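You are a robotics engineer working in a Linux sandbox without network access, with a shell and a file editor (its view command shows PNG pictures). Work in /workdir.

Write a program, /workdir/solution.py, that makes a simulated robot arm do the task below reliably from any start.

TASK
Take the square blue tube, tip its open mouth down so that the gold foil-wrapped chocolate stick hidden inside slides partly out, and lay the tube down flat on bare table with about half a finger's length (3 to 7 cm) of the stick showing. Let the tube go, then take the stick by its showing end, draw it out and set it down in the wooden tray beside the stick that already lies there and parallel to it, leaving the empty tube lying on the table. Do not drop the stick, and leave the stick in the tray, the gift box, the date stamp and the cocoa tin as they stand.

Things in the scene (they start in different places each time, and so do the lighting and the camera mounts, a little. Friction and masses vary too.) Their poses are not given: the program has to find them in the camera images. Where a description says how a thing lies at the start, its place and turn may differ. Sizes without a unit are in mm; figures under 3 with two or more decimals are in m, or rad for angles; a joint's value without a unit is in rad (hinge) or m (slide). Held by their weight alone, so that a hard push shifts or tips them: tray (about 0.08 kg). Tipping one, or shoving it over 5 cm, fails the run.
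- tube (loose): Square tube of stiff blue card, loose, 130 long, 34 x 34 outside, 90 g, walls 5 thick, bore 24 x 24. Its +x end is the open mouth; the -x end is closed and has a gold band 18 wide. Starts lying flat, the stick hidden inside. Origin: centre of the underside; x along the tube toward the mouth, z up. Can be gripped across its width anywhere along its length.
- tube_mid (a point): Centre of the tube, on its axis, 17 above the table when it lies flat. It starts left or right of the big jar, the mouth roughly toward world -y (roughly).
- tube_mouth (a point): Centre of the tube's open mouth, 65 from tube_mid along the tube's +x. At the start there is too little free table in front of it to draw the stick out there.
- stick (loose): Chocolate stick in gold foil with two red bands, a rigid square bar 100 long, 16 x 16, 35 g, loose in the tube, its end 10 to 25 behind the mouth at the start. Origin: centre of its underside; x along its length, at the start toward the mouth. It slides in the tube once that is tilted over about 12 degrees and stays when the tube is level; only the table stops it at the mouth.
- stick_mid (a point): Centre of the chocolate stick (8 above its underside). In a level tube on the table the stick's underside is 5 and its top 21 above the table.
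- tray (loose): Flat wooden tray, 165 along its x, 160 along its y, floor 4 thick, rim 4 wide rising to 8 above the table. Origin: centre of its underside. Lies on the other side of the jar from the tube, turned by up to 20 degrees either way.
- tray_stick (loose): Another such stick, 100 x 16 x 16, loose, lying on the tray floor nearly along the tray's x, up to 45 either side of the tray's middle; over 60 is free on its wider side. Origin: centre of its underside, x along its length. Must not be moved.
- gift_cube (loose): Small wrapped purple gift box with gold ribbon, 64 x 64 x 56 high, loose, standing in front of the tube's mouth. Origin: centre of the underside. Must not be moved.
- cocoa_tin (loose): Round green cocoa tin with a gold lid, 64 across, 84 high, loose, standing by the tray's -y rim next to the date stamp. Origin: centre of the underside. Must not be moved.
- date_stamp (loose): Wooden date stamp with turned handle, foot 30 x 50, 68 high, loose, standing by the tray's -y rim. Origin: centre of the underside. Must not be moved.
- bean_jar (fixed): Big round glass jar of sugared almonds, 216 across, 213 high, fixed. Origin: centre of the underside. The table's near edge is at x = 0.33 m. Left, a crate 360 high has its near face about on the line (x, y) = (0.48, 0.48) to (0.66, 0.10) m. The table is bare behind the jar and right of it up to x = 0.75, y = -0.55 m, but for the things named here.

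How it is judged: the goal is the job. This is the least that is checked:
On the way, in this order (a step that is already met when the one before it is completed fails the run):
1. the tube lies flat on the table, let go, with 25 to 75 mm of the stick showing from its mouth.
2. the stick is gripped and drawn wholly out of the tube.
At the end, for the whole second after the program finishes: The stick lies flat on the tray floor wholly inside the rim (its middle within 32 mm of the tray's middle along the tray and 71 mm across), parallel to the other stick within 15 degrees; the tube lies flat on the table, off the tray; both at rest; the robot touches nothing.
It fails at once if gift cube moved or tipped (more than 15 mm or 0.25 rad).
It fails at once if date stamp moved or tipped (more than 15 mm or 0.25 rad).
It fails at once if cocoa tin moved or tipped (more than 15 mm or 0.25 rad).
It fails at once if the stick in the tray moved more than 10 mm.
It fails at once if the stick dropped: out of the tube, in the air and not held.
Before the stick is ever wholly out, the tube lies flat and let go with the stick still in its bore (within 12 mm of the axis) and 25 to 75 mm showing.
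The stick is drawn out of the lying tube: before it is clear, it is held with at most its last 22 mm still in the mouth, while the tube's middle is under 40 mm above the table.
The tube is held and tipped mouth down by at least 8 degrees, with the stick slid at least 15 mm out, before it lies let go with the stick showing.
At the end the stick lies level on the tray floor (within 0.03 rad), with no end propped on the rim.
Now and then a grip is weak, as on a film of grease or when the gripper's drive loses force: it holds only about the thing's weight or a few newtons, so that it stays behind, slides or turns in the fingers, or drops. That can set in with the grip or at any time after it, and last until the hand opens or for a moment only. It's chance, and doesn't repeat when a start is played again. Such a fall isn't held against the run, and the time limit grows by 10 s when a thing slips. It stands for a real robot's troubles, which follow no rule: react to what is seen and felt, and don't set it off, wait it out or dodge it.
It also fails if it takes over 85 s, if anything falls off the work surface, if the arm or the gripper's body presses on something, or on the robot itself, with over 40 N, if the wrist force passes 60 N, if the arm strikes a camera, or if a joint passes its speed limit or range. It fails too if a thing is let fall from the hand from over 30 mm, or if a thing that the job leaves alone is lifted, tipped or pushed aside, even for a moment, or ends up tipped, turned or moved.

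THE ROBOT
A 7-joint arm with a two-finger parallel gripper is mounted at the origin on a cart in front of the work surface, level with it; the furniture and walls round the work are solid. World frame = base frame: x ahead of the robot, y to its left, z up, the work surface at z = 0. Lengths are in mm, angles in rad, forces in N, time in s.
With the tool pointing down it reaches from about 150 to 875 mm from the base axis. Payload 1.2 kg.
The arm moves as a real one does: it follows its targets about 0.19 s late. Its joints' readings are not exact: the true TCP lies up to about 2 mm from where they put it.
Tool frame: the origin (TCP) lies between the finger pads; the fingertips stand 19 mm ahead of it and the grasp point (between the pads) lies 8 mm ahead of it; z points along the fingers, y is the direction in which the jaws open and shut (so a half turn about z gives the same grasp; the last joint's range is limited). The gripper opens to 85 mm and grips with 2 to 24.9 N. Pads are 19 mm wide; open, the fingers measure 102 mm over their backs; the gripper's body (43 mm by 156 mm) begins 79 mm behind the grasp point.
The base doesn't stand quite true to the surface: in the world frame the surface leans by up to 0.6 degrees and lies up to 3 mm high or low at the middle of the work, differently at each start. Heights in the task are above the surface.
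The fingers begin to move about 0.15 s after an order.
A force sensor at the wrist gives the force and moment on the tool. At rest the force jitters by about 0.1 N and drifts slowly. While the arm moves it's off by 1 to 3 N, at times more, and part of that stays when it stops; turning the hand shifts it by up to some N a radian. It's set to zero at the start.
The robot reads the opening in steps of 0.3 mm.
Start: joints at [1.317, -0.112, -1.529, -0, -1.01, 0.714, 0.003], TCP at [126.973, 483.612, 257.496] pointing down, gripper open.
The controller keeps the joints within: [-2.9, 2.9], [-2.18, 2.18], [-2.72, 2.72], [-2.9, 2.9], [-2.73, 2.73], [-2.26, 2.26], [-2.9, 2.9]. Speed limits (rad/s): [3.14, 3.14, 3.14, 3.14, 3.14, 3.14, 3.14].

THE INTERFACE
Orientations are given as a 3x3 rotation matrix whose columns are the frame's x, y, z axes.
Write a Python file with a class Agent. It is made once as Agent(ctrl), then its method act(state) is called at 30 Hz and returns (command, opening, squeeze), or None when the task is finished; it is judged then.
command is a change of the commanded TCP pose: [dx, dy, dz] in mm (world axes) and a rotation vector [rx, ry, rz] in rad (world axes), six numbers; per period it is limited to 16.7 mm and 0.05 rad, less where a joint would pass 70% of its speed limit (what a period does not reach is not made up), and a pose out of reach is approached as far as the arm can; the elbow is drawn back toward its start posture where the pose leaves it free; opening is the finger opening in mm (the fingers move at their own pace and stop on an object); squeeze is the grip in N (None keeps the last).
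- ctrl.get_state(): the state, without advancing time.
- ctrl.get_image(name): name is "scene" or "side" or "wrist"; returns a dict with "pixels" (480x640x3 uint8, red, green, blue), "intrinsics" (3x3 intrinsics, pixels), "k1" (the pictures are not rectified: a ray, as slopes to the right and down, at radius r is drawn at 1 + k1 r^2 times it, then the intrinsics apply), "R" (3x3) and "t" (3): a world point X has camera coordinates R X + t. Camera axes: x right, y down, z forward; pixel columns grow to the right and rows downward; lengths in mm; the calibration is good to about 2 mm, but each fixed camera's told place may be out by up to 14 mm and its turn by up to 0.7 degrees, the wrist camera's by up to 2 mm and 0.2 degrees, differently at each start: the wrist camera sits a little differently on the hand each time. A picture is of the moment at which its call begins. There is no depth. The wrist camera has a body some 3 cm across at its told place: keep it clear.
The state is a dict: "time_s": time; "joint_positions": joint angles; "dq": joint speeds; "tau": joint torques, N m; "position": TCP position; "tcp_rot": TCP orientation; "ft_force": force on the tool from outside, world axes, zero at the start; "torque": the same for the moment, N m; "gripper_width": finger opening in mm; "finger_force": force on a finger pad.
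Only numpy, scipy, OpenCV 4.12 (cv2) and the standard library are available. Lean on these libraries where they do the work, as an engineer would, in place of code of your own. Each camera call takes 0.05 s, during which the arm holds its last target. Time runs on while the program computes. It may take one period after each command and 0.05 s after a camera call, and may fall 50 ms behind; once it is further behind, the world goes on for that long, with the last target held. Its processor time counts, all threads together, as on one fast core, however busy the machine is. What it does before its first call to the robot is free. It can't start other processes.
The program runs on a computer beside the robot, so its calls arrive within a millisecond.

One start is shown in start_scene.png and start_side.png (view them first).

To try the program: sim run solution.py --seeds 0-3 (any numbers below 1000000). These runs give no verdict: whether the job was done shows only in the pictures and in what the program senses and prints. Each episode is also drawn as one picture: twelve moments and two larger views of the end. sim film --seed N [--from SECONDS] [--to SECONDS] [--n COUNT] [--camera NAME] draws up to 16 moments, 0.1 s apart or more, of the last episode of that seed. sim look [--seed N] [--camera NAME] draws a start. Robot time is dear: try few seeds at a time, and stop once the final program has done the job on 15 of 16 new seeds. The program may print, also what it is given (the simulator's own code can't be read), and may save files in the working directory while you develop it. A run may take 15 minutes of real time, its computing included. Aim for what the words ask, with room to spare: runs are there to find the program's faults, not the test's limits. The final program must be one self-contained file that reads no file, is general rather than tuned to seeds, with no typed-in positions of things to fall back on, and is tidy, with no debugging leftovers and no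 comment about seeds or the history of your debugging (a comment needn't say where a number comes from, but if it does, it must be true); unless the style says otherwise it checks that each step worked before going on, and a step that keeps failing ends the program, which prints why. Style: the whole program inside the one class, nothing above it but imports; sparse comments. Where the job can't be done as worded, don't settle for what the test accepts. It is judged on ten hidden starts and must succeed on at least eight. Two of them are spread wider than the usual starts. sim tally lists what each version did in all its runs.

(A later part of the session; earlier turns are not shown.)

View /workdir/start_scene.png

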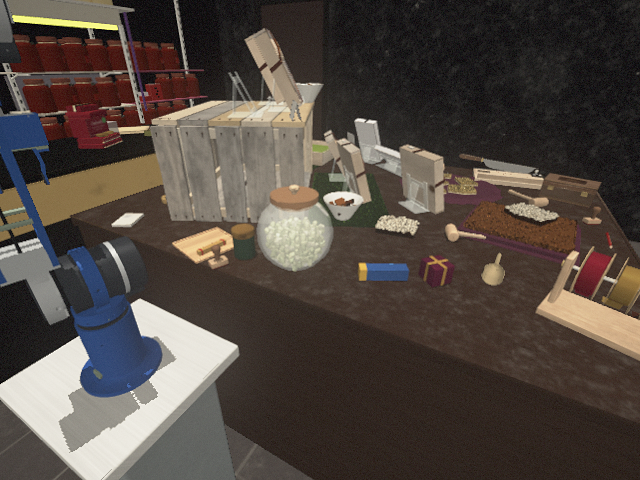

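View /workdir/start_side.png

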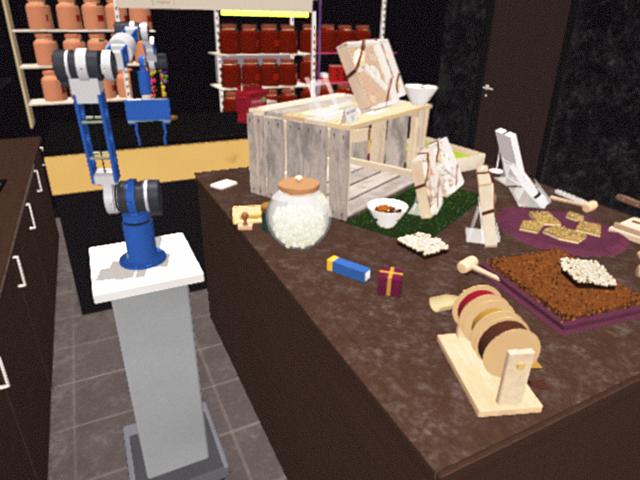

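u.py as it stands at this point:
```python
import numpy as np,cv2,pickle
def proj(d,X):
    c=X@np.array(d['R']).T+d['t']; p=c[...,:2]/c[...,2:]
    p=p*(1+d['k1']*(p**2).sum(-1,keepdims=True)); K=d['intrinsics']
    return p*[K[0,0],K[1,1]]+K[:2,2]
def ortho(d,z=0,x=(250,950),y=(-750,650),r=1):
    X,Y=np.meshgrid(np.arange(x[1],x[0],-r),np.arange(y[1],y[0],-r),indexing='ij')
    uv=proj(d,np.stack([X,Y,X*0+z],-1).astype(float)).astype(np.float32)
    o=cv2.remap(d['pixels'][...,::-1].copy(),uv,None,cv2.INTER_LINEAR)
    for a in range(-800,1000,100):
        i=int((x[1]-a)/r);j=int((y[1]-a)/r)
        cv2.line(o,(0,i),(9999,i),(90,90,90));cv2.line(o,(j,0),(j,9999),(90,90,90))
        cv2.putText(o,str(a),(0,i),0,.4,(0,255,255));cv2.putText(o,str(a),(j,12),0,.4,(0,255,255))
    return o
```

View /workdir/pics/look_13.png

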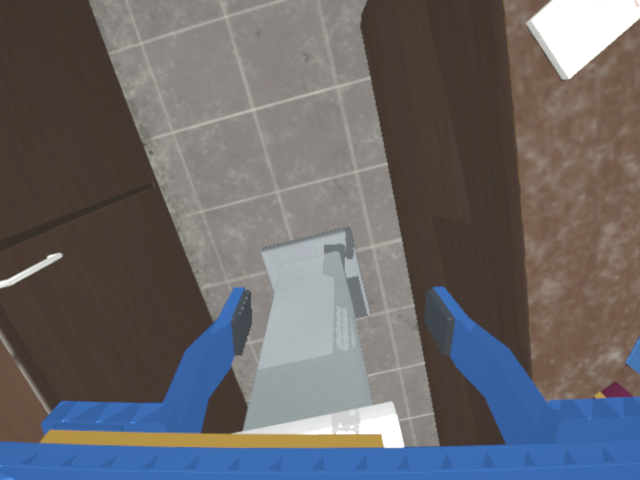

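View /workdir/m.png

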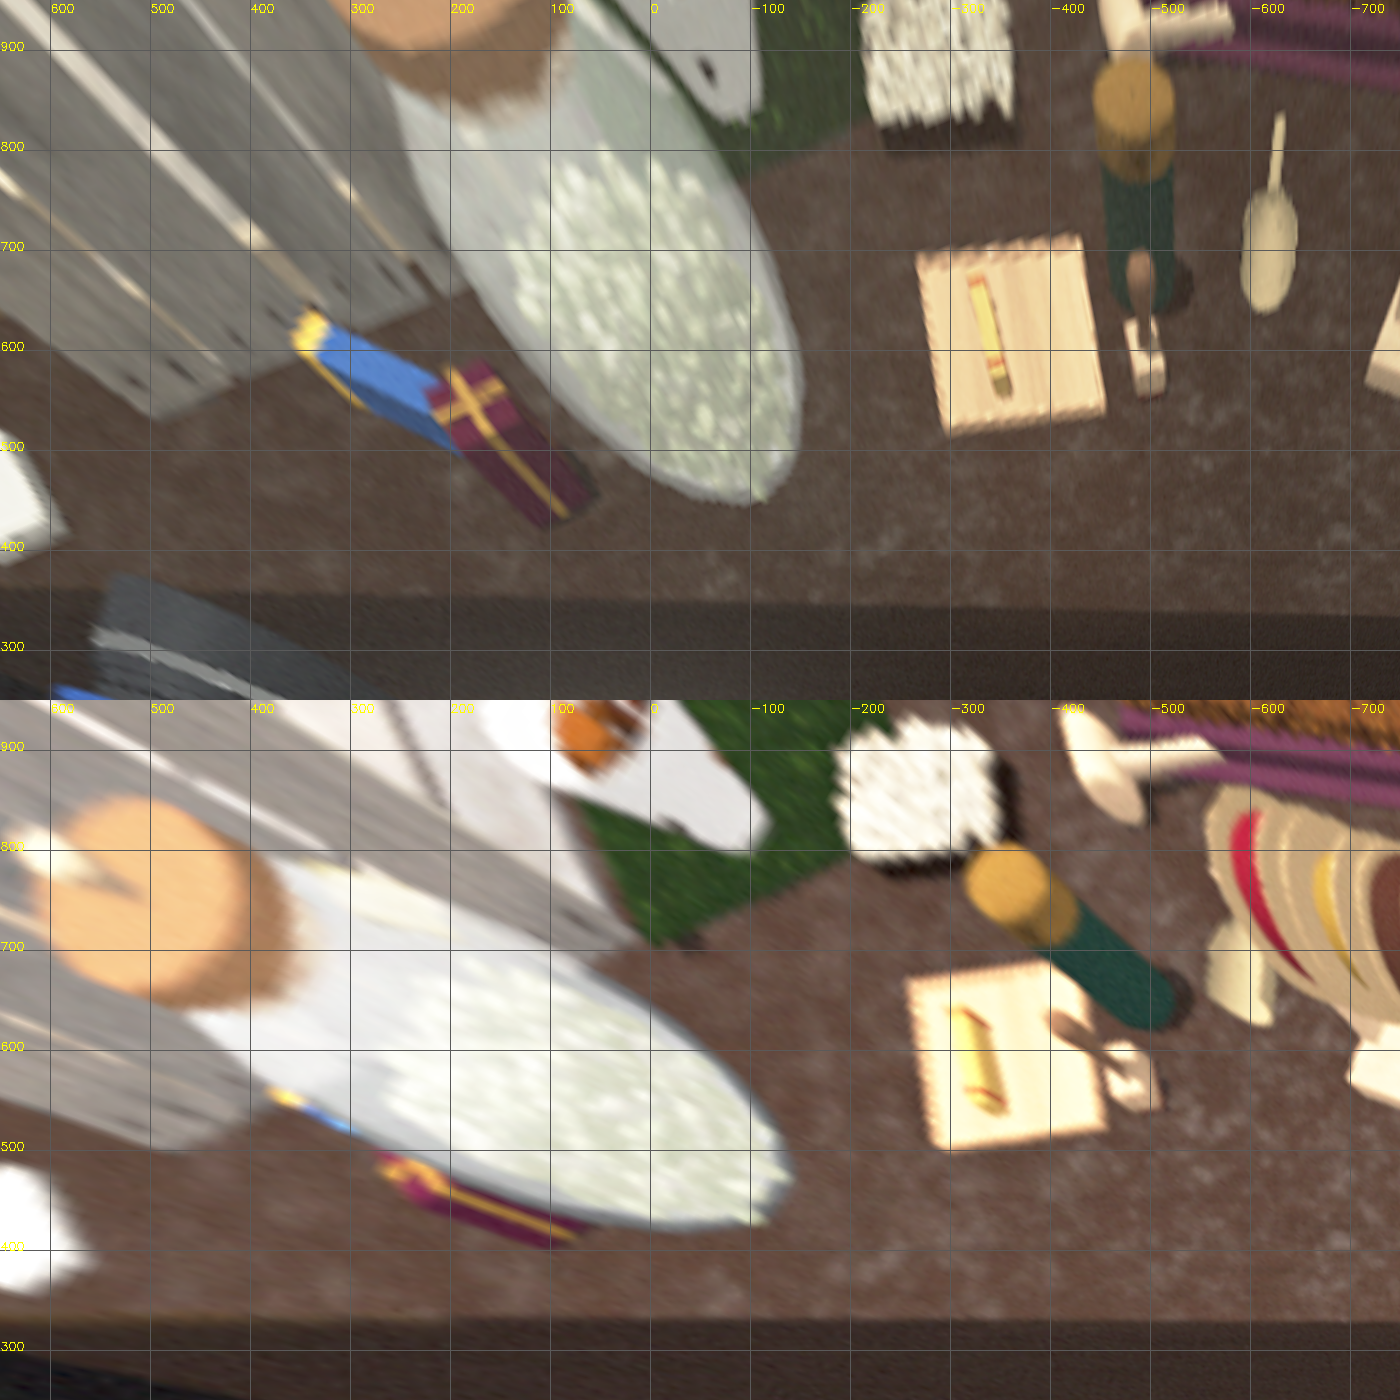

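```bash
cd /workdir; cat > p1.py <<'E'
import numpy as np, pickle, glob
from scipy.spatial.transform import Rotation as Ro
def pose(yaw,tilt=0):
    return Ro.from_euler('ZY',[yaw,tilt]).as_matrix()@np.diag([-1.,1,-1])
class Agent:
    def __init__(s,c):
        s.c=c; st=c.get_state(); s.p=st['position'].copy(); s.R=st['tcp_rot'].copy(); s.g=s.run(); s.L=[]; s.I=[]
    def act(s,st):
        s.st=st; s.L.append((st,s.p.copy(),s.R.copy()))
        return next(s.g,None)
    def mv(s,p,R,T,w=15):
        p0,R0=s.p,s.R; rv=Ro.from_matrix(R@R0.T).as_rotvec(); n=int(T*30)
        for i in range(1,n+w+1):
            u=min(1,i/n);u=u*u*(3-2*u)
            pn=p0+(np.array(p)-p0)*u;Rn=Ro.from_rotvec(rv*u).as_matrix()@R0
            c=np.r_[pn-s.p,Ro.from_matrix(Rn@s.R.T).as_rotvec()]; s.p,s.R=pn,Rn
            yield c,85,None
    def snap(s,*N):
        for n in N: s.I.append((n,s.c.get_image(n),s.st))
    def run(s):
        s.snap('scene','side')
        yield from s.mv([370,260,300],pose(.2,-.35),1.5); s.snap('wrist','side')
        yield from s.mv([420,-50,320],pose(0,-.35),1.5); s.snap('wrist','side','scene')
        yield from s.mv([480,-360,300],pose(0,-.35),1.5); s.snap('wrist','side')
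        yield from s.mv([520,-340,170],pose(0,0),1.2); s.snap('wrist','side','scene')
        yield from s.mv([520,-300,170],pose(-1.57,0),1.8); s.snap('wrist','side','scene')
        yield from s.mv([480,-300,170],pose(-1.57,.5),1.2,30); s.snap('wrist','side','scene')
        pickle.dump((s.L,s.I),open('d/p1_%d.pkl'%len(glob.glob('d/p1_*')),'wb'))
E
sim run p1.py --seeds 0; sim run p1.py --seeds 1; ls d; python3 -c "
from u import *
R=[]
for k in (0,1):
  L,I=pickle.load(open(f'd/p1_{k}.pkl','rb'))
  W=[d['pixels'][...,::-1] for n,d,s in I if n=='wrist']
  R+=[np.hstack(W[:3]),np.hstack(W[3:])]
cv2.imwrite('m.png',np.vstack(R))
W=[d['pixels'][...,::-1] for n,d,s in I if n=='side'][1:]+[d['pixels'][...,::-1] for n,d,s in I if n=='scene'][2:]
cv2.imwrite('m2.png',np.vstack([np.hstack(W[k:k+3]) for k in (0,3,6)]))
"
```

View /workdir/m.png

View /workdir/m2.png

```text
seed 0: ran (14.4 s)
  peaks (forces smoothed over 0.04 s; joint_speed as a share of its limit): {'wrist_N': 1.05, 'joint_speed': 0.43}
seed 0 drawn, picture: /workdir/pics/film_2_0.png
1 run
seed 1: ran (14.4 s)
  peaks (forces smoothed over 0.04 s; joint_speed as a share of its limit): {'wrist_N': 1.01, 'joint_speed': 0.43}
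seed 1 drawn, picture: /workdir/pics/film_3_1.png
1 run
p0.pkl
p1_0.pkl
p1_1.pkl
```

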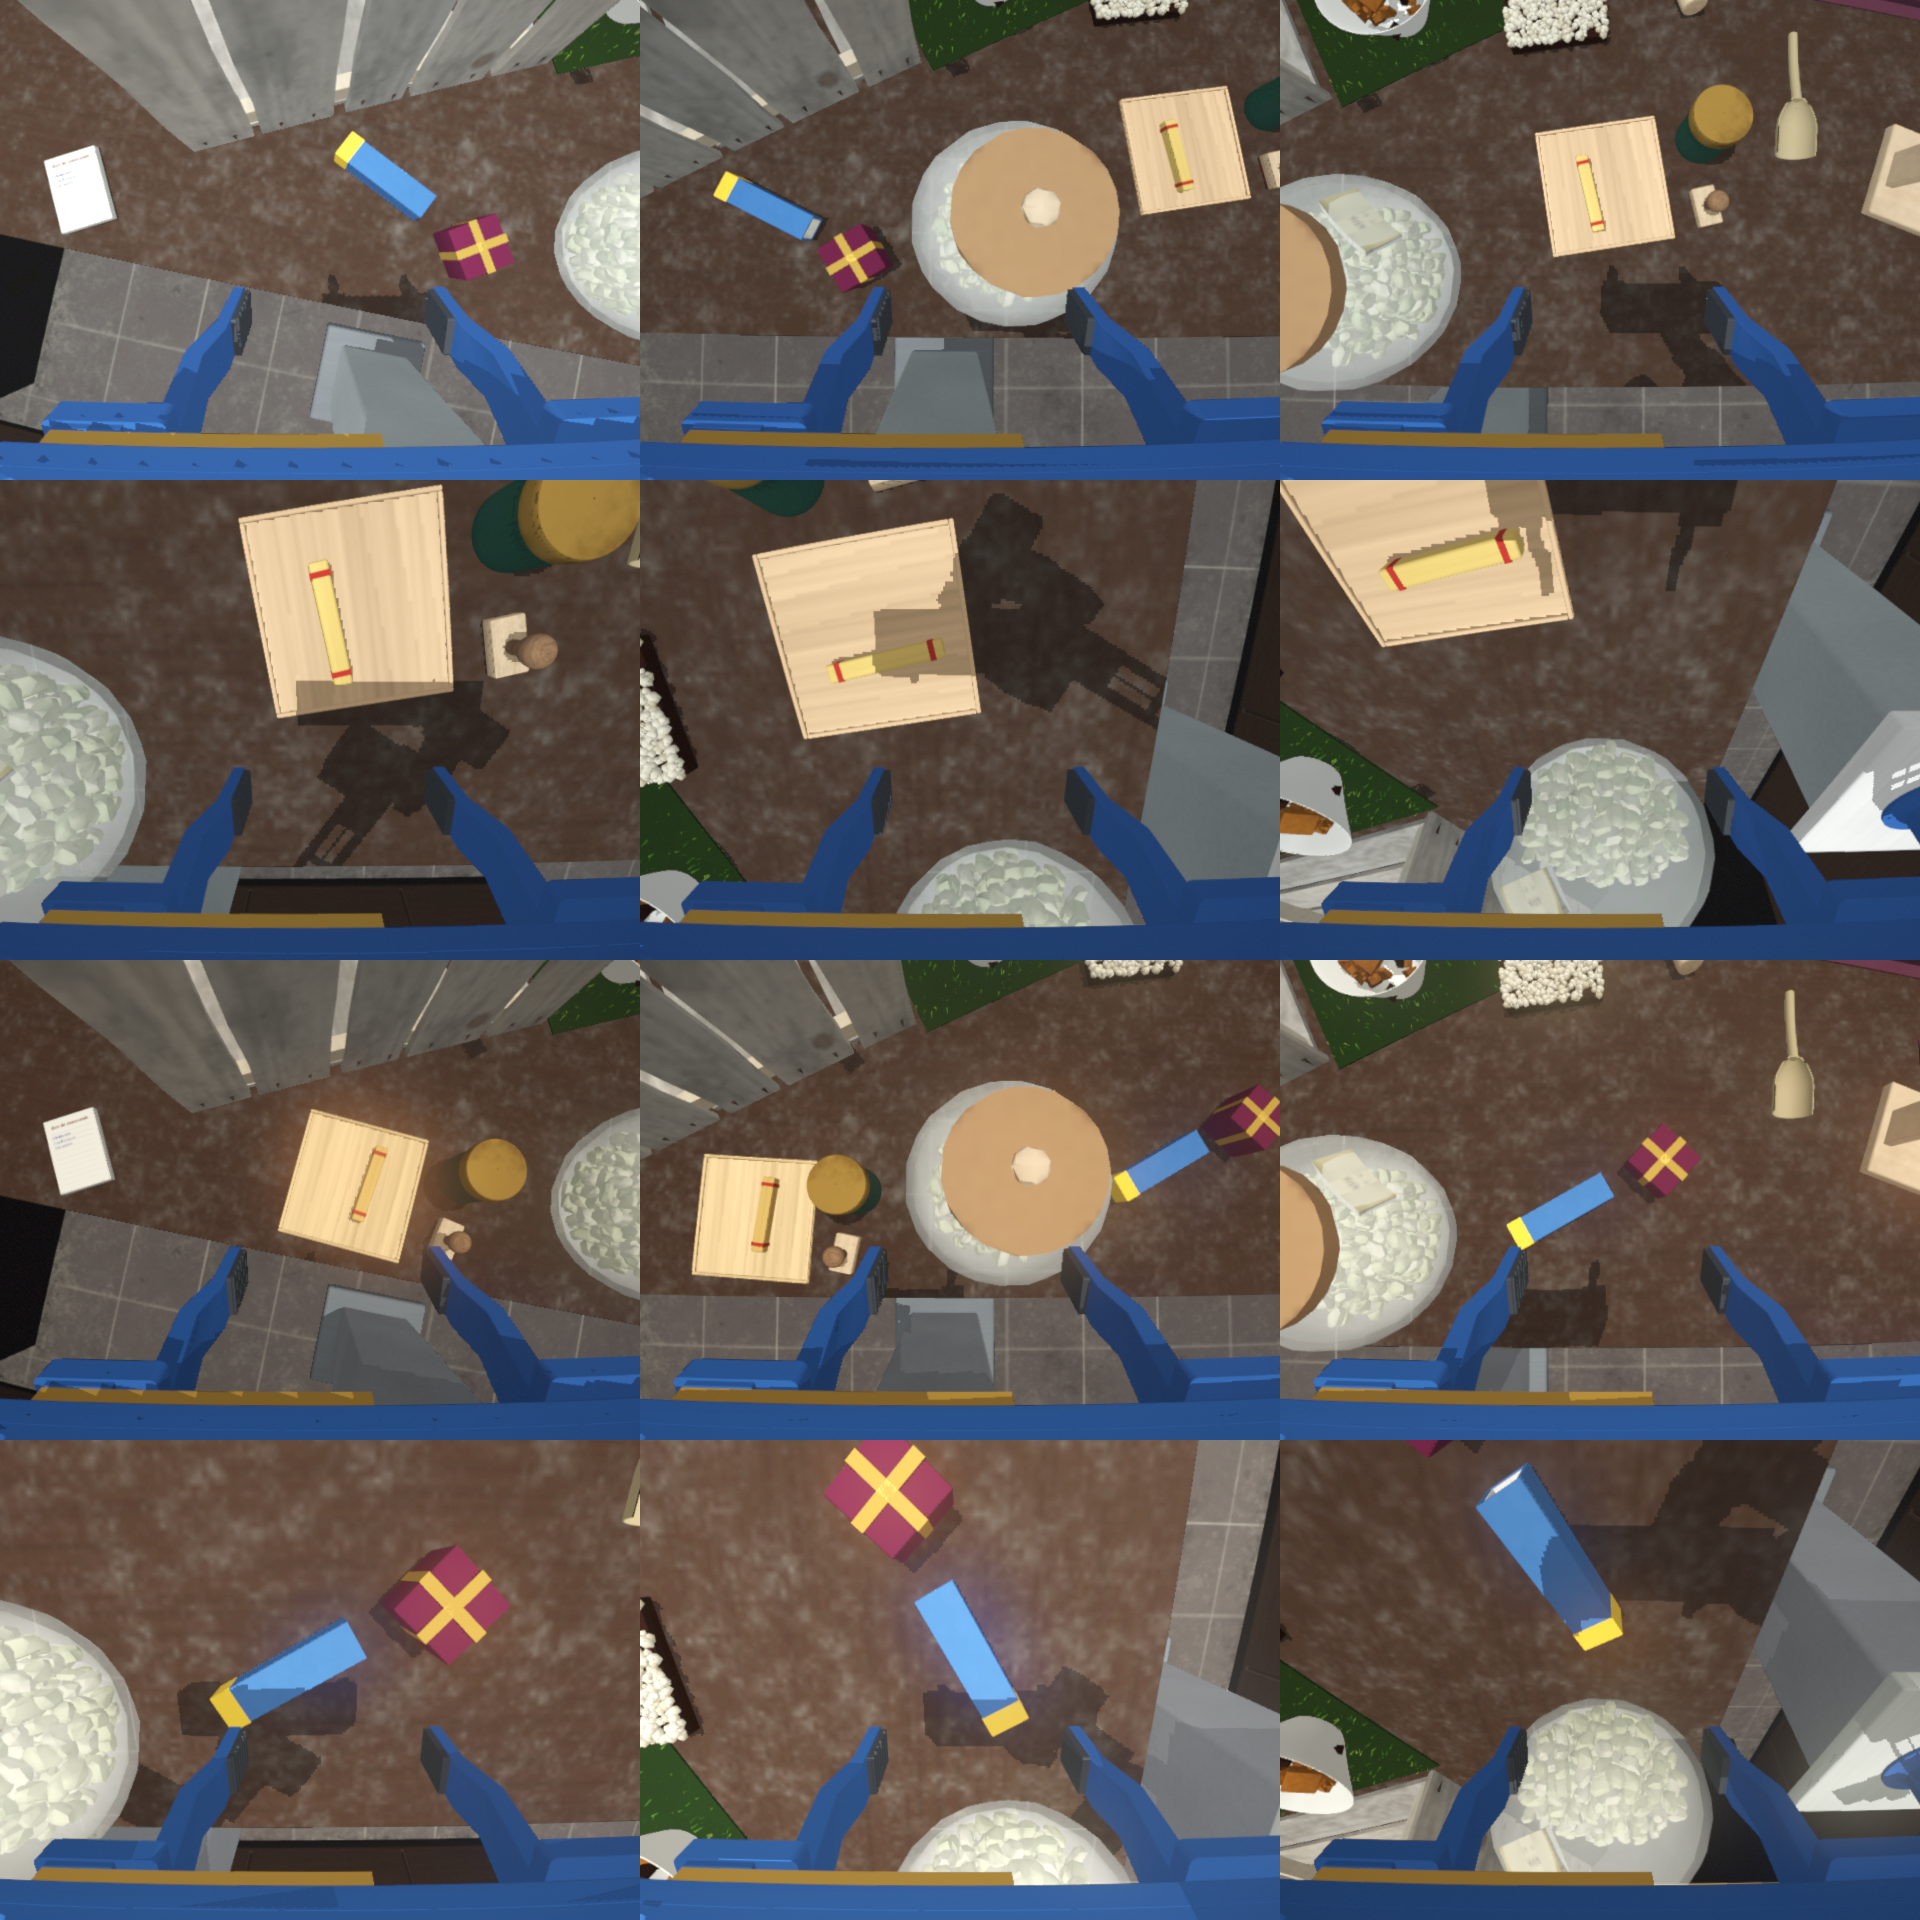

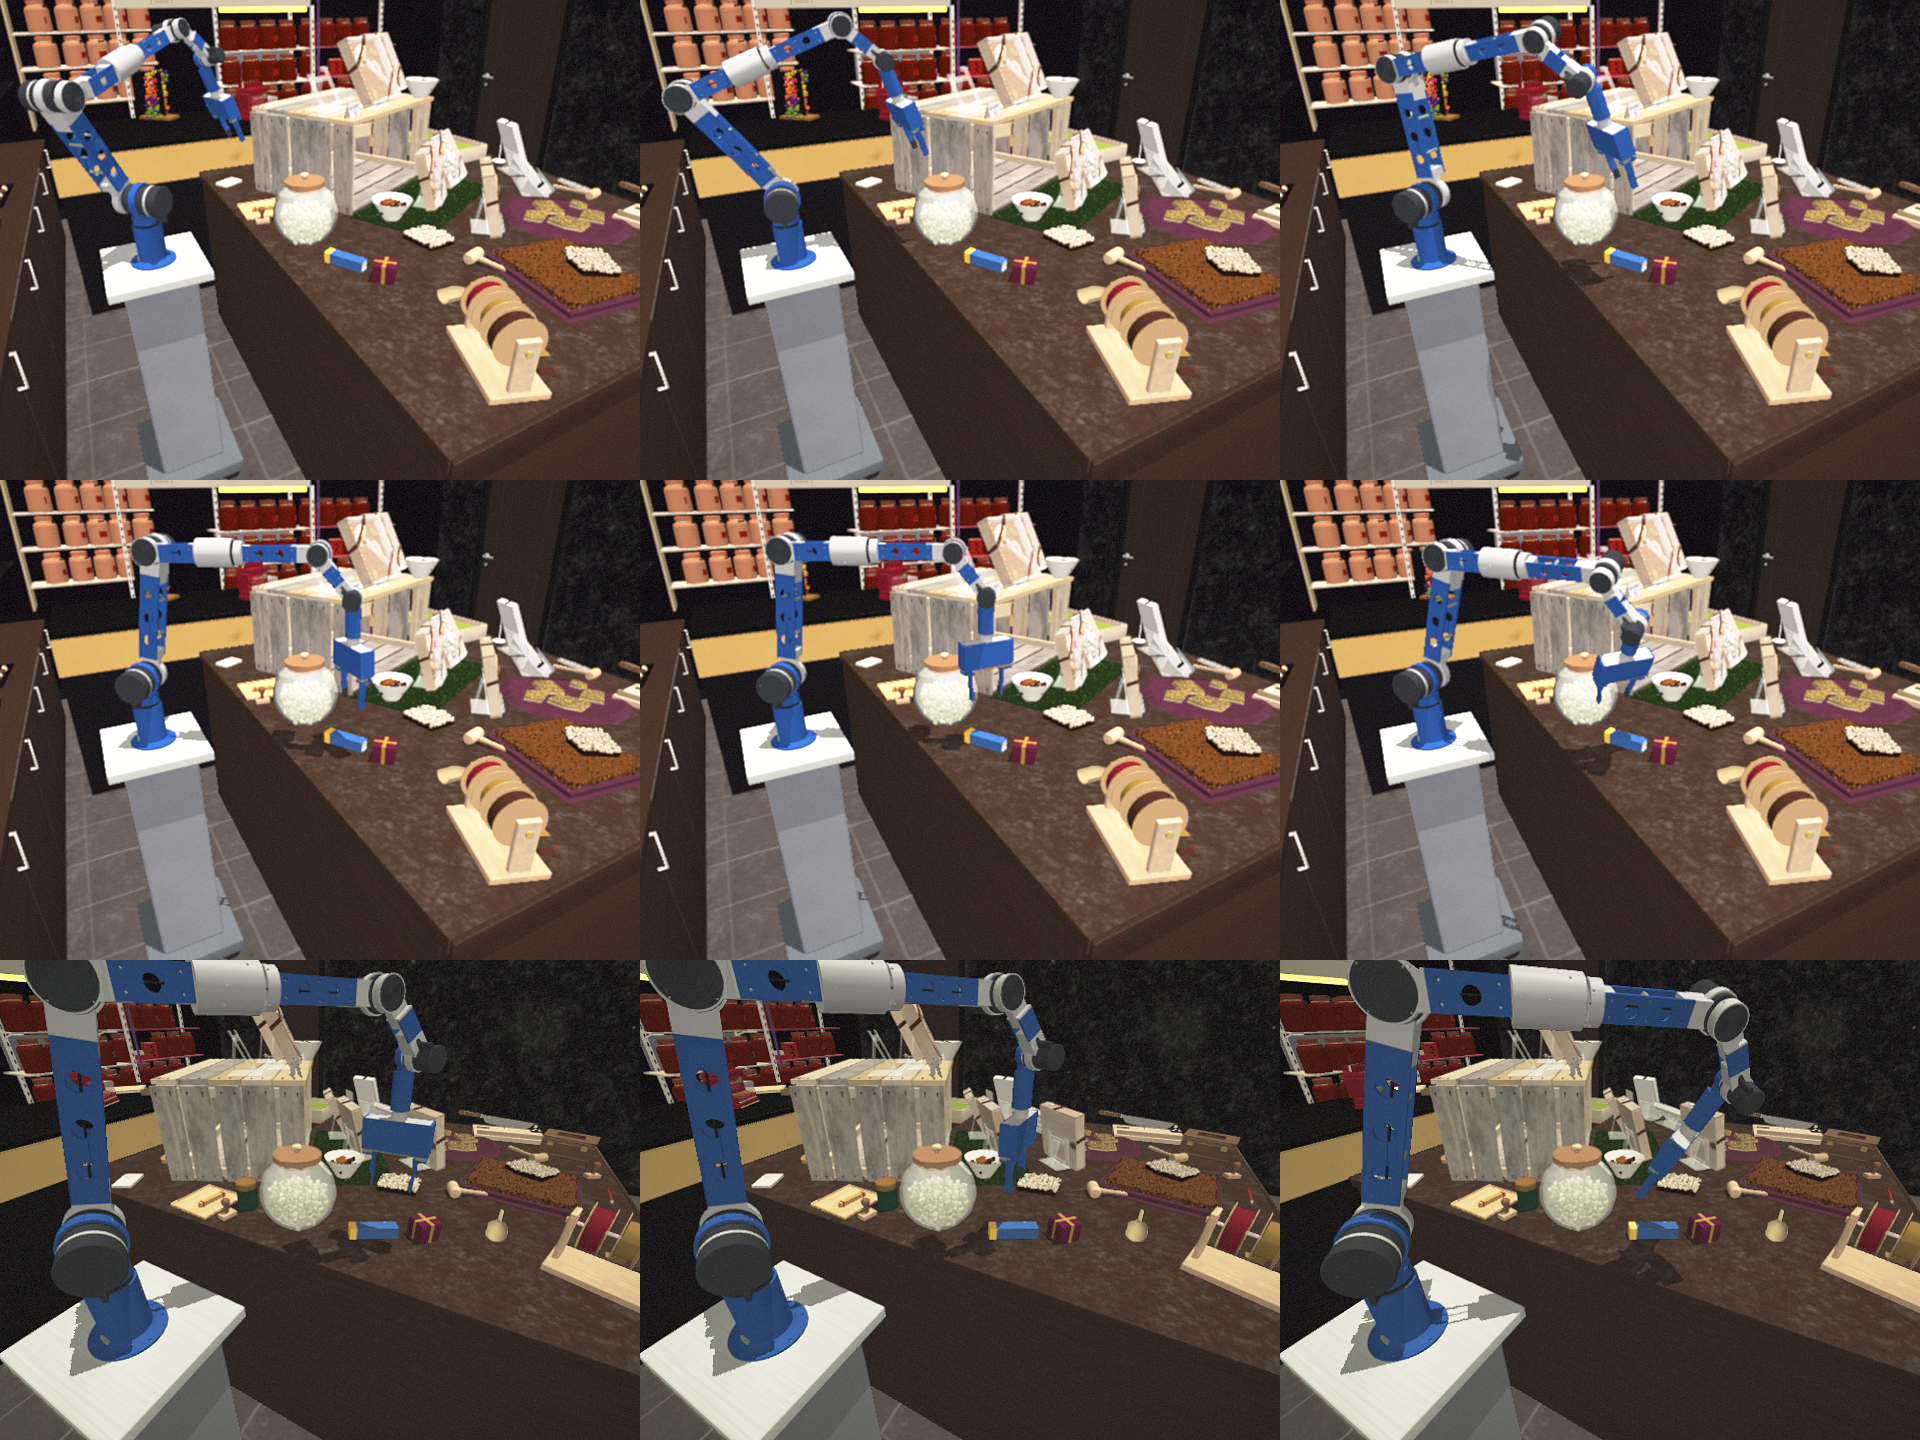

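```bash
cd /workdir; cat > a.py <<'E'
from u import *
from scipy.spatial.transform import Rotation as Ro
np.set_printoptions(precision=2,suppress=True,linewidth=200)
O=[]
for k in (0,1):
  L,I=pickle.load(open(f'd/p1_{k}.pkl','rb'))
  for st,p,R in L[::(5 if k==0 else 15)]:
    print('%.2f'%st['time_s'],p,st['position']-p,np.degrees(Ro.from_matrix(st['tcp_rot']@R.T).as_rotvec()),st['ft_force'],st['joint_positions'])
  W=[d for n,d,s in I if n=='wrist']
  a=ortho(W[0]);b=ortho(W[2]);a[:,700:]=b[:,700:];O.append(a)
cv2.imwrite('m.png',np.vstack(O))
E
python3 a.py
```

View /workdir/m.png

```text
0.00 [126.   481.18 252.84] [0. 0. 0.] [0. 0. 0.] [0. 0. 0.] [ 1.32 -0.11 -1.53  0.   -1.02  0.71  0.  ]
0.27 [134.37 473.6  254.46] [-8.24  7.32 -1.39] [-0.51  0.51  2.08] [-0.17 -0.4  -0.54] [ 1.32 -0.11 -1.53 -0.   -1.02  0.71  0.  ]
0.43 [156.79 453.27 258.79] [-21.75  22.22  -1.22] [-0.9   1.23  5.8 ] [-0.48 -0.08  0.52] [ 1.3  -0.13 -1.55 -0.01 -1.02  0.7   0.03]
0.60 [189.26 423.84 265.07] [-32.26  32.51  -2.04] [-1.53  1.86  8.66] [-0.99 -0.04  0.03] [ 1.26 -0.19 -1.59 -0.03 -1.03  0.68  0.08]
0.77 [227.75 388.95 272.51] [-39.83  37.92  -3.17] [-2.31  2.4  10.58] [-1.75 -0.67  1.98] [ 1.2  -0.26 -1.63 -0.05 -1.04  0.65  0.16]
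0.93 [268.25 352.24 280.33] [-42.82  41.05  -3.53] [-2.54  2.54 11.39] [ 0.69 -1.02 -1.36] [ 1.13 -0.33 -1.68 -0.09 -1.05  0.62  0.25]
1.10 [306.74 317.34 287.77] [-41.7   40.01  -3.32] [-2.53  2.44 11.01] [ 1.58 -0.97  0.08] [ 1.04 -0.4  -1.72 -0.12 -1.06  0.59  0.34]
1.27 [339.21 287.91 294.05] [-35.87  34.03  -2.45] [-2.19  2.13  9.05] [ 1.12 -1.01  0.59] [ 0.95 -0.44 -1.75 -0.15 -1.06  0.56  0.42]
1.43 [361.63 267.59 298.38] [-25.53  23.2   -0.87] [-1.66  1.52  6.22] [ 2.54 -2.81  0.33] [ 0.87 -0.47 -1.77 -0.17 -1.05  0.54  0.5 ]
1.60 [370. 260. 300.] [-11.52   9.8    1.87] [-0.83  0.54  2.54] [ 2.3  -1.44  1.14] [ 0.82 -0.49 -1.77 -0.19 -1.05  0.52  0.54]
1.77 [370. 260. 300.] [-1.59  2.66  3.97] [-0.11 -0.27  0.3 ] [ 2.11 -1.52  0.36] [ 0.8  -0.49 -1.78 -0.2  -1.04  0.52  0.56]
1.93 [370. 260. 300.] [0.28 2.14 4.32] [ 0.07 -0.48 -0.04] [ 2.39 -2.01  0.89] [ 0.79 -0.49 -1.78 -0.2  -1.04  0.51  0.57]
2.10 [370. 260. 300.] [0.67 2.32 4.45] [ 0.11 -0.55 -0.04] [ 2.09 -1.99  0.76] [ 0.79 -0.49 -1.78 -0.2  -1.04  0.51  0.57]
2.37 [371.71 249.37 300.69] [-0.99 12.86  4.  ] [ 0.13 -0.63  0.43] [ 1.82 -1.83  0.36] [ 0.79 -0.49 -1.78 -0.2  -1.04  0.51  0.57]
2.53 [376.31 220.88 302.52] [-4.36 31.39  2.96] [ 0.01 -0.67  1.57] [ 0.07 -1.96  1.18] [ 0.77 -0.51 -1.79 -0.19 -1.04  0.51  0.54]
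2.70 [382.96 179.63 305.19] [-5.83 45.18  2.18] [-0.01 -0.67  2.03] [ 1.86 -0.98 -0.02] [ 0.7  -0.54 -1.8  -0.18 -1.06  0.51  0.49]
2.87 [390.85 130.73 308.34] [-6.76 54.33  1.74] [-0.04 -0.67  2.34] [ 2.18 -2.82  1.3 ] [ 0.6  -0.58 -1.82 -0.15 -1.07  0.5   0.41]
3.03 [399.15  79.27 311.66] [-7.05 58.16  1.55] [-0.07 -0.65  2.46] [ 2.71 -3.1   2.87] [ 0.45 -0.61 -1.83 -0.12 -1.09  0.49  0.3 ]
3.20 [407.04  30.37 314.81] [-6.65 56.58  1.57] [-0.12 -0.65  2.37] [ 1.63 -3.14  0.94] [ 0.29 -0.63 -1.83 -0.07 -1.1   0.49  0.18]
3.37 [413.69 -10.88 317.48] [-6.91 48.06 -1.12] [-0.18 -0.37  1.89] [ 1.67 -3.74  0.54] [ 0.12 -0.63 -1.83 -0.02 -1.1   0.49  0.06]
3.53 [418.29 -39.37 319.31] [-5.83 34.57 -0.7 ] [-0.05 -0.36  0.92] [ 3.08 -2.34 -0.53] [-0.02 -0.62 -1.82  0.01 -1.09  0.49 -0.04]
3.70 [420. -50. 320.] [-3.48 15.91  0.49] [-0.06 -0.38  0.13] [ 2.15 -3.39  1.24] [-0.12 -0.61 -1.81  0.04 -1.09  0.5  -0.11]
3.87 [420. -50. 320.] [-1.64  1.84  1.88] [-0.28 -0.4  -0.34] [ 2.27 -3.29  0.75] [-0.16 -0.6  -1.8   0.05 -1.08  0.5  -0.14]
4.03 [420. -50. 320.] [0.25 3.95 3.69] [ 0.12 -0.58  0.04] [ 1.82 -1.97  1.27] [-0.16 -0.59 -1.8   0.06 -1.08  0.5  -0.15]
4.20 [420. -50. 320.] [0.96 5.   4.34] [ 0.08 -0.61  0.27] [ 2.24 -2.72  1.08] [-0.16 -0.59 -1.79  0.06 -1.08  0.5  -0.15]
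4.52 [422.06 -60.63 319.31] [-0.9  12.87  5.25] [ 0.01 -0.61  0.11] [ 2.08 -2.42  0.59] [-0.16 -0.59 -1.79  0.06 -1.08  0.5  -0.16]
4.68 [427.57 -89.12 317.48] [-4.14 29.78  6.51] [-0.01 -0.62  0.1 ] [ 1.62 -3.57  1.47] [-0.2  -0.58 -1.79  0.07 -1.07  0.51 -0.19]
4.85 [ 435.56 -130.37  314.81] [-6.73 44.48  7.47] [-0.03 -0.6   0.08] [ 2.27 -3.2   0.45] [-0.28 -0.55 -1.78  0.1  -1.06  0.51 -0.27]
5.02 [ 445.02 -179.27  311.66] [-8.25 54.11  8.14] [-0.06 -0.58  0.06] [ 2.95 -3.24  0.66] [-0.39 -0.5  -1.75  0.14 -1.04  0.52 -0.37]
5.18 [ 454.98 -230.73  308.34] [-9.93 55.75  8.19] [-0.35 -0.43 -0.07] [ 1.88 -4.92 -0.03] [-0.51 -0.43 -1.72  0.17 -1.01  0.53 -0.49]
5.35 [ 464.44 -279.63  305.19] [-10.19  53.53   8.09] [-0.36 -0.4  -0.11] [ 2.43 -2.7   1.96] [-0.61 -0.35 -1.67  0.2  -0.98  0.55 -0.59]
5.52 [ 472.43 -320.88  302.52] [-10.08  44.88   7.46] [-0.4  -0.39 -0.14] [ 1.11 -3.84  2.53] [-0.69 -0.26 -1.61  0.22 -0.94  0.57 -0.68]
5.68 [ 477.94 -349.37  300.69] [-8.54 31.44  6.29] [-0.43 -0.37 -0.14] [ 2.88 -2.18  2.04] [-0.75 -0.17 -1.55  0.24 -0.91  0.59 -0.74]
5.85 [ 480. -360.  300.] [-5.62 12.81  4.68] [-0.4  -0.37 -0.2 ] [ 2.38 -3.51  0.66] [-0.79 -0.12 -1.5   0.25 -0.89  0.6  -0.77]
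6.02 [ 480. -360.  300.] [-2.01  2.67  4.16] [-0.16 -0.48 -0.16] [ 2.09 -2.48  1.04] [-0.8  -0.09 -1.48  0.25 -0.89  0.61 -0.79]
6.18 [ 480. -360.  300.] [-0.06  1.98  4.75] [-0.08 -0.58 -0.03] [ 2.06 -2.56  1.07] [-0.8  -0.09 -1.48  0.26 -0.88  0.61 -0.79]
6.35 [ 480. -360.  300.] [0.97 2.73 4.87] [-0.05 -0.62  0.07] [ 2.11 -2.54  1.12] [-0.8  -0.08 -1.48  0.26 -0.88  0.61 -0.79]
6.62 [ 482.1  -358.95  293.17] [ 0.62  3.55 11.22] [ 0.02 -1.63  0.24] [ 1.92 -2.24  1.14] [-0.8  -0.08 -1.48  0.26 -0.88  0.61 -0.79]
6.78 [ 487.54 -356.23  275.48] [-5.51 -2.23 21.9 ] [-0.02 -3.26 -0.26] [ 1.71 -2.95  1.06] [-0.79 -0.07 -1.47  0.24 -0.88  0.61 -0.77]
6.95 [ 495.05 -352.48  251.1 ] [-7.75 -3.21 29.36] [ 0.05 -4.45 -0.34] [ 1.65 -2.87  1.56] [-0.76 -0.04 -1.47  0.2  -0.88  0.62 -0.74]
7.12 [ 503.32 -348.34  224.21] [-8.02 -2.68 32.7 ] [ 0.11 -5.01 -0.25] [ 1.74 -1.89  1.49] [-0.71  0.01 -1.45  0.15 -0.87  0.63 -0.7 ]
7.28 [ 511.08 -344.46  198.99] [-7.24 -1.98 31.68] [ 0.13 -4.9  -0.28] [ 2.39 -2.92 -0.02] [-0.66  0.06 -1.44  0.1  -0.87  0.64 -0.66]
7.45 [ 517.04 -341.48  179.63] [-3.58  1.64 26.15] [ 0.35 -4.24 -0.23] [ 1.61 -1.83  0.1 ] [-0.62  0.12 -1.42  0.06 -0.86  0.66 -0.62]
7.62 [ 519.91 -340.05  170.3 ] [ 0.16  4.83 15.95] [ 0.28 -2.65  0.12] [ 2.14 -2.79 -0.59] [-0.59  0.17 -1.4   0.03 -0.86  0.68 -0.59]
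7.78 [ 520. -340.  170.] [1.59 4.23 6.79] [ 0.13 -1.11  0.06] [ 2.62 -2.09 -0.46] [-0.58  0.19 -1.39  0.01 -0.86  0.69 -0.58]
7.95 [ 520. -340.  170.] [1.41 2.8  5.43] [ 0.01 -0.77 -0.03] [ 2.27 -2.58  0.06] [-0.58  0.2  -1.38  0.01 -0.86  0.69 -0.58]
8.12 [ 520. -340.  170.] [1.29 2.44 5.23] [-0.02 -0.7  -0.04] [ 2.26 -2.49  0.1 ] [-0.58  0.2  -1.38  0.01 -0.86  0.69 -0.58]
8.43 [ 520.   -339.37  170.  ] [1.15 1.69 4.9 ] [-0.03 -0.66  1.31] [ 2.08 -2.85  0.16] [-0.58  0.2  -1.38  0.01 -0.86  0.69 -0.57]
8.60 [ 520.   -337.04  170.  ] [ 1.2  -0.56  4.89] [-0.07 -0.65  5.06] [ 2.47 -3.19 -0.3 ] [-0.58  0.2  -1.38  0.01 -0.86  0.69 -0.55]
8.77 [ 520.   -333.33  170.  ] [ 2.11 -2.82  4.84] [-0.14 -0.64  8.51] [ 3.28 -3.05 -0.43] [-0.57  0.2  -1.38  0.   -0.86  0.69 -0.46]
8.93 [ 520.   -328.63  170.  ] [ 2.72 -4.37  5.18] [-0.26 -0.65 11.16] [ 0.75 -3.47  0.32] [-0.57  0.2  -1.39  0.   -0.86  0.69 -0.32]
9.10 [ 520.   -323.32  170.  ] [ 2.81 -5.05  5.17] [-0.37 -0.59 12.91] [ 1.46 -4.2  -0.11] [-0.56  0.19 -1.39  0.   -0.86  0.68 -0.13]
9.27 [ 520.   -317.78  170.  ] [ 2.83 -5.37  5.18] [-0.47 -0.51 13.71] [ 2.58 -4.59  0.02] [-0.55  0.18 -1.4  -0.   -0.86  0.68  0.08]
9.43 [ 520.  -312.4  170. ] [ 2.9  -5.25  5.24] [-0.56 -0.41 13.56] [ 1.42 -4.28  0.88] [-0.54  0.18 -1.41 -0.   -0.87  0.68  0.31]
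9.60 [ 520.   -307.54  170.  ] [ 2.93 -4.74  5.26] [-0.61 -0.31 12.16] [ 2.29 -6.16  1.41] [-0.53  0.17 -1.42 -0.01 -0.87  0.68  0.53]
9.77 [ 520.   -303.61  170.  ] [ 2.96 -3.79  5.29] [-0.64 -0.21 10.06] [ 0.22 -5.1   0.11] [-0.52  0.17 -1.42 -0.01 -0.87  0.68  0.73]
9.93 [ 520.   -300.97  170.  ] [ 2.99 -2.45  5.32] [-0.66 -0.14  7.08] [-0.65 -5.2  -0.49] [-0.52  0.16 -1.42 -0.01 -0.87  0.67  0.89]
10.10 [ 520. -300.  170.] [ 3.01 -0.67  5.33] [-0.66 -0.1   3.18] [ 0.21 -5.62  0.14] [-0.51  0.16 -1.43 -0.01 -0.87  0.67  1.  ]
10.27 [ 520. -300.  170.] [2.75 0.65 5.18] [-0.66 -0.08  0.6 ] [-0.72 -5.94 -0.3 ] [-0.51  0.16 -1.43 -0.01 -0.87  0.67  1.05]
10.43 [ 520. -300.  170.] [1.7  1.66 4.77] [-0.63 -0.02  0.05] [-0.27 -5.75 -0.02] [-0.51  0.16 -1.43 -0.01 -0.87  0.67  1.06]
10.60 [ 520. -300.  170.] [1.26 2.16 4.77] [-0.63 -0.01 -0.03] [-0.2  -5.68  0.18] [-0.51  0.15 -1.43 -0.01 -0.87  0.67  1.06]
10.92 [ 517.9 -300.   170. ] [3.14 2.68 4.72] [-2.05 -0.03  0.  ] [ 0.09 -5.85 -0.05] [-0.51  0.15 -1.44 -0.01 -0.88  0.67  1.06]
11.08 [ 512.46 -300.    170.  ] [5.46 4.31 4.15] [-4.32  0.    0.12] [-0.43 -6.06 -0.89] [-0.53  0.16 -1.43  0.02 -0.88  0.68  1.04]
11.25 [ 504.95 -300.    170.  ] [8.86 3.07 4.2 ] [-6.21 -0.16  0.13] [-0.   -5.6  -0.06] [-0.57  0.17 -1.41  0.07 -0.89  0.71  1.  ]
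11.42 [ 496.68 -300.    170.  ] [9.47 2.41 3.88] [-7.12 -0.07  0.16] [-0.27 -6.57 -1.65] [-0.62  0.2  -1.39  0.14 -0.9   0.75  0.95]
11.58 [ 488.92 -300.    170.  ] [7.74 0.05 3.27] [-7.2   0.05  0.16] [-0.73 -5.36 -1.07] [-0.68  0.23 -1.36  0.2  -0.92  0.79  0.9 ]
11.75 [ 482.96 -300.    170.  ] [ 5.45 -1.24  2.96] [-6.05 -0.    0.06] [-0.13 -6.51 -0.85] [-0.73  0.27 -1.34  0.27 -0.94  0.84  0.86]
11.92 [ 480.09 -300.    170.  ] [ 1.9  -1.79  3.16] [-3.75  0.04 -0.22] [ 0.47 -5.48 -0.74] [-0.77  0.3  -1.32  0.32 -0.95  0.87  0.84]
12.08 [ 480. -300.  170.] [0.43 0.21 3.84] [-1.45  0.01 -0.14] [-0.25 -5.32 -1.49] [-0.78  0.31 -1.31  0.34 -0.96  0.89  0.83]
12.25 [ 480. -300.  170.] [0.92 1.8  4.53] [-0.83 -0.03 -0.01] [-0.39 -4.91 -1.36] [-0.79  0.32 -1.3   0.35 -0.96  0.9   0.83]
12.42 [ 480. -300.  170.] [1.52 3.01 4.73] [-0.7  -0.03  0.1 ] [-0.95 -4.93 -1.49] [-0.78  0.32 -1.3   0.35 -0.96  0.9   0.83]
12.58 [ 480. -300.  170.] [2.41 4.65 4.69] [-0.65 -0.01  0.28] [-0.27 -5.03 -1.43] [-0.78  0.32 -1.3   0.35 -0.96  0.9   0.83]
12.75 [ 480. -300.  170.] [2.09 4.18 4.79] [-0.62 -0.03  0.21] [-0.8  -5.27 -1.03] [-0.78  0.32 -1.3   0.35 -0.96  0.9   0.83]
12.92 [ 480. -300.  170.] [1.42 3.09 4.76] [-0.62 -0.02  0.08] [-0.34 -5.45 -1.5 ] [-0.79  0.32 -1.3   0.35 -0.96  0.9   0.83]
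0.00 [124.   482.97 255.16] [0. 0. 0.] [0. 0. 0.] [0. 0. 0.] [ 1.32 -0.11 -1.53  0.   -1.02  0.71  0.  ]
0.60 [187.78 425.16 266.78] [-30.62  31.19  -2.67] [-1.72  1.85  8.46] [-0.24  0.74 -0.1 ] [ 1.26 -0.19 -1.58 -0.03 -1.03  0.68  0.08]
1.10 [306.22 317.81 288.37] [-39.9   39.18  -3.88] [-2.57  2.5  10.8 ] [-2.86 -0.36 -0.39] [ 1.04 -0.4  -1.72 -0.12 -1.06  0.59  0.33]
1.60 [370. 260. 300.] [-9.38  8.59  1.04] [-0.84  0.68  2.3 ] [-2.61  0.84 -1.6 ] [ 0.81 -0.48 -1.77 -0.19 -1.05  0.52  0.54]
2.10 [370. 260. 300.] [2.65 0.61 2.23] [-0.03 -0.36 -0.26] [-2.26 -0.14 -0.26] [ 0.79 -0.48 -1.78 -0.2  -1.04  0.51  0.56]
2.70 [382.96 179.63 305.19] [-3.74 43.27 -0.13] [-0.14 -0.47  1.78] [-2.21 -0.77  0.37] [ 0.69 -0.53 -1.8  -0.18 -1.05  0.5   0.49]
3.20 [407.04  30.37 314.81] [-4.6  54.65 -0.74] [-0.23 -0.43  2.11] [-0.87 -0.03 -1.94] [ 0.28 -0.62 -1.83 -0.07 -1.09  0.49  0.18]
3.70 [420. -50. 320.] [-1.53 13.58 -1.83] [-0.2  -0.15 -0.15] [-2.66 -0.58 -1.47] [-0.12 -0.6  -1.81  0.04 -1.08  0.5  -0.11]
4.20 [420. -50. 320.] [2.81 1.75 2.01] [-0.04 -0.39 -0.15] [-2.62  0.07 -0.68] [-0.16 -0.58 -1.79  0.05 -1.08  0.5  -0.15]
4.85 [ 435.56 -130.37  314.81] [-4.54 43.52  5.15] [-0.16 -0.38  0.04] [-1.94  0.64 -0.15] [-0.28 -0.54 -1.78  0.09 -1.06  0.51 -0.27]
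5.35 [ 464.44 -279.63  305.19] [-8.26 51.54  5.8 ] [-0.51 -0.18 -0.23] [-2.93 -1.43 -0.26] [-0.61 -0.34 -1.66  0.19 -0.97  0.54 -0.59]
5.85 [ 480. -360.  300.] [-2.98 11.87  2.37] [-0.49 -0.15 -0.34] [-2.65 -0.39 -0.73] [-0.78 -0.11 -1.5   0.24 -0.89  0.6  -0.77]
6.35 [ 480. -360.  300.] [2.55 0.36 2.57] [-0.15 -0.39 -0.23] [-2.88  0.1  -0.78] [-0.8  -0.08 -1.47  0.25 -0.88  0.61 -0.78]
6.95 [ 495.05 -352.48  251.1 ] [-4.59 -3.4  27.08] [-0.08 -4.22 -0.32] [-4.07  0.44  0.16] [-0.75 -0.03 -1.46  0.2  -0.88  0.62 -0.74]
7.45 [ 517.04 -341.48  179.63] [-1.88 -0.61 23.86] [ 0.2  -4.03 -0.47] [-1.75  0.14  1.07] [-0.62  0.13 -1.41  0.06 -0.86  0.66 -0.61]
7.95 [ 520. -340.  170.] [3.52 1.24 3.1 ] [-0.15 -0.54 -0.18] [-1.74  0.04  0.23] [-0.57  0.21 -1.38  0.   -0.85  0.69 -0.57]
8.60 [ 520.   -337.04  170.  ] [ 3.06 -2.56  2.57] [-0.23 -0.41  4.81] [-2.54  0.87 -0.38] [-0.57  0.21 -1.38  0.   -0.85  0.69 -0.54]
9.10 [ 520.   -323.32  170.  ] [ 5.16 -6.33  2.83] [-0.38 -0.32 12.73] [-2.84  0.07 -0.19] [-0.56  0.2  -1.39 -0.   -0.86  0.69 -0.12]
9.60 [ 520.   -307.54  170.  ] [ 5.29 -5.99  2.94] [-0.46 -0.08 12.01] [-3.23  2.63  0.52] [-0.53  0.18 -1.41 -0.01 -0.87  0.68  0.53]
10.10 [ 520. -300.  170.] [ 5.35 -1.91  2.99] [-0.43  0.07  3.02] [-1.72  2.74 -0.06] [-0.51  0.17 -1.42 -0.01 -0.87  0.68  1.  ]
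10.60 [ 520. -300.  170.] [3.3  0.44 2.45] [-0.41  0.16 -0.2 ] [-2.02  2.84  0.02] [-0.51  0.16 -1.43 -0.01 -0.87  0.68  1.06]
11.25 [ 504.95 -300.    170.  ] [11.87  2.98  1.92] [-5.99  0.01  0.27] [-1.59  2.74  0.57] [-0.56  0.18 -1.41  0.07 -0.89  0.71  1.  ]
11.75 [ 482.96 -300.    170.  ] [ 7.36 -3.22  0.65] [-5.84  0.27 -0.12] [-2.16  1.99  0.54] [-0.73  0.28 -1.33  0.27 -0.94  0.84  0.87]
12.25 [ 480. -300.  170.] [3.   0.16 2.21] [-0.61  0.2  -0.06] [-2.35  2.21  0.46] [-0.79  0.33 -1.3   0.35 -0.96  0.9   0.83]
12.75 [ 480. -300.  170.] [3.07 0.79 2.4 ] [-0.41  0.23 -0.04] [-2.64  1.89  0.73] [-0.79  0.33 -1.29  0.35 -0.96  0.91  0.83]
```

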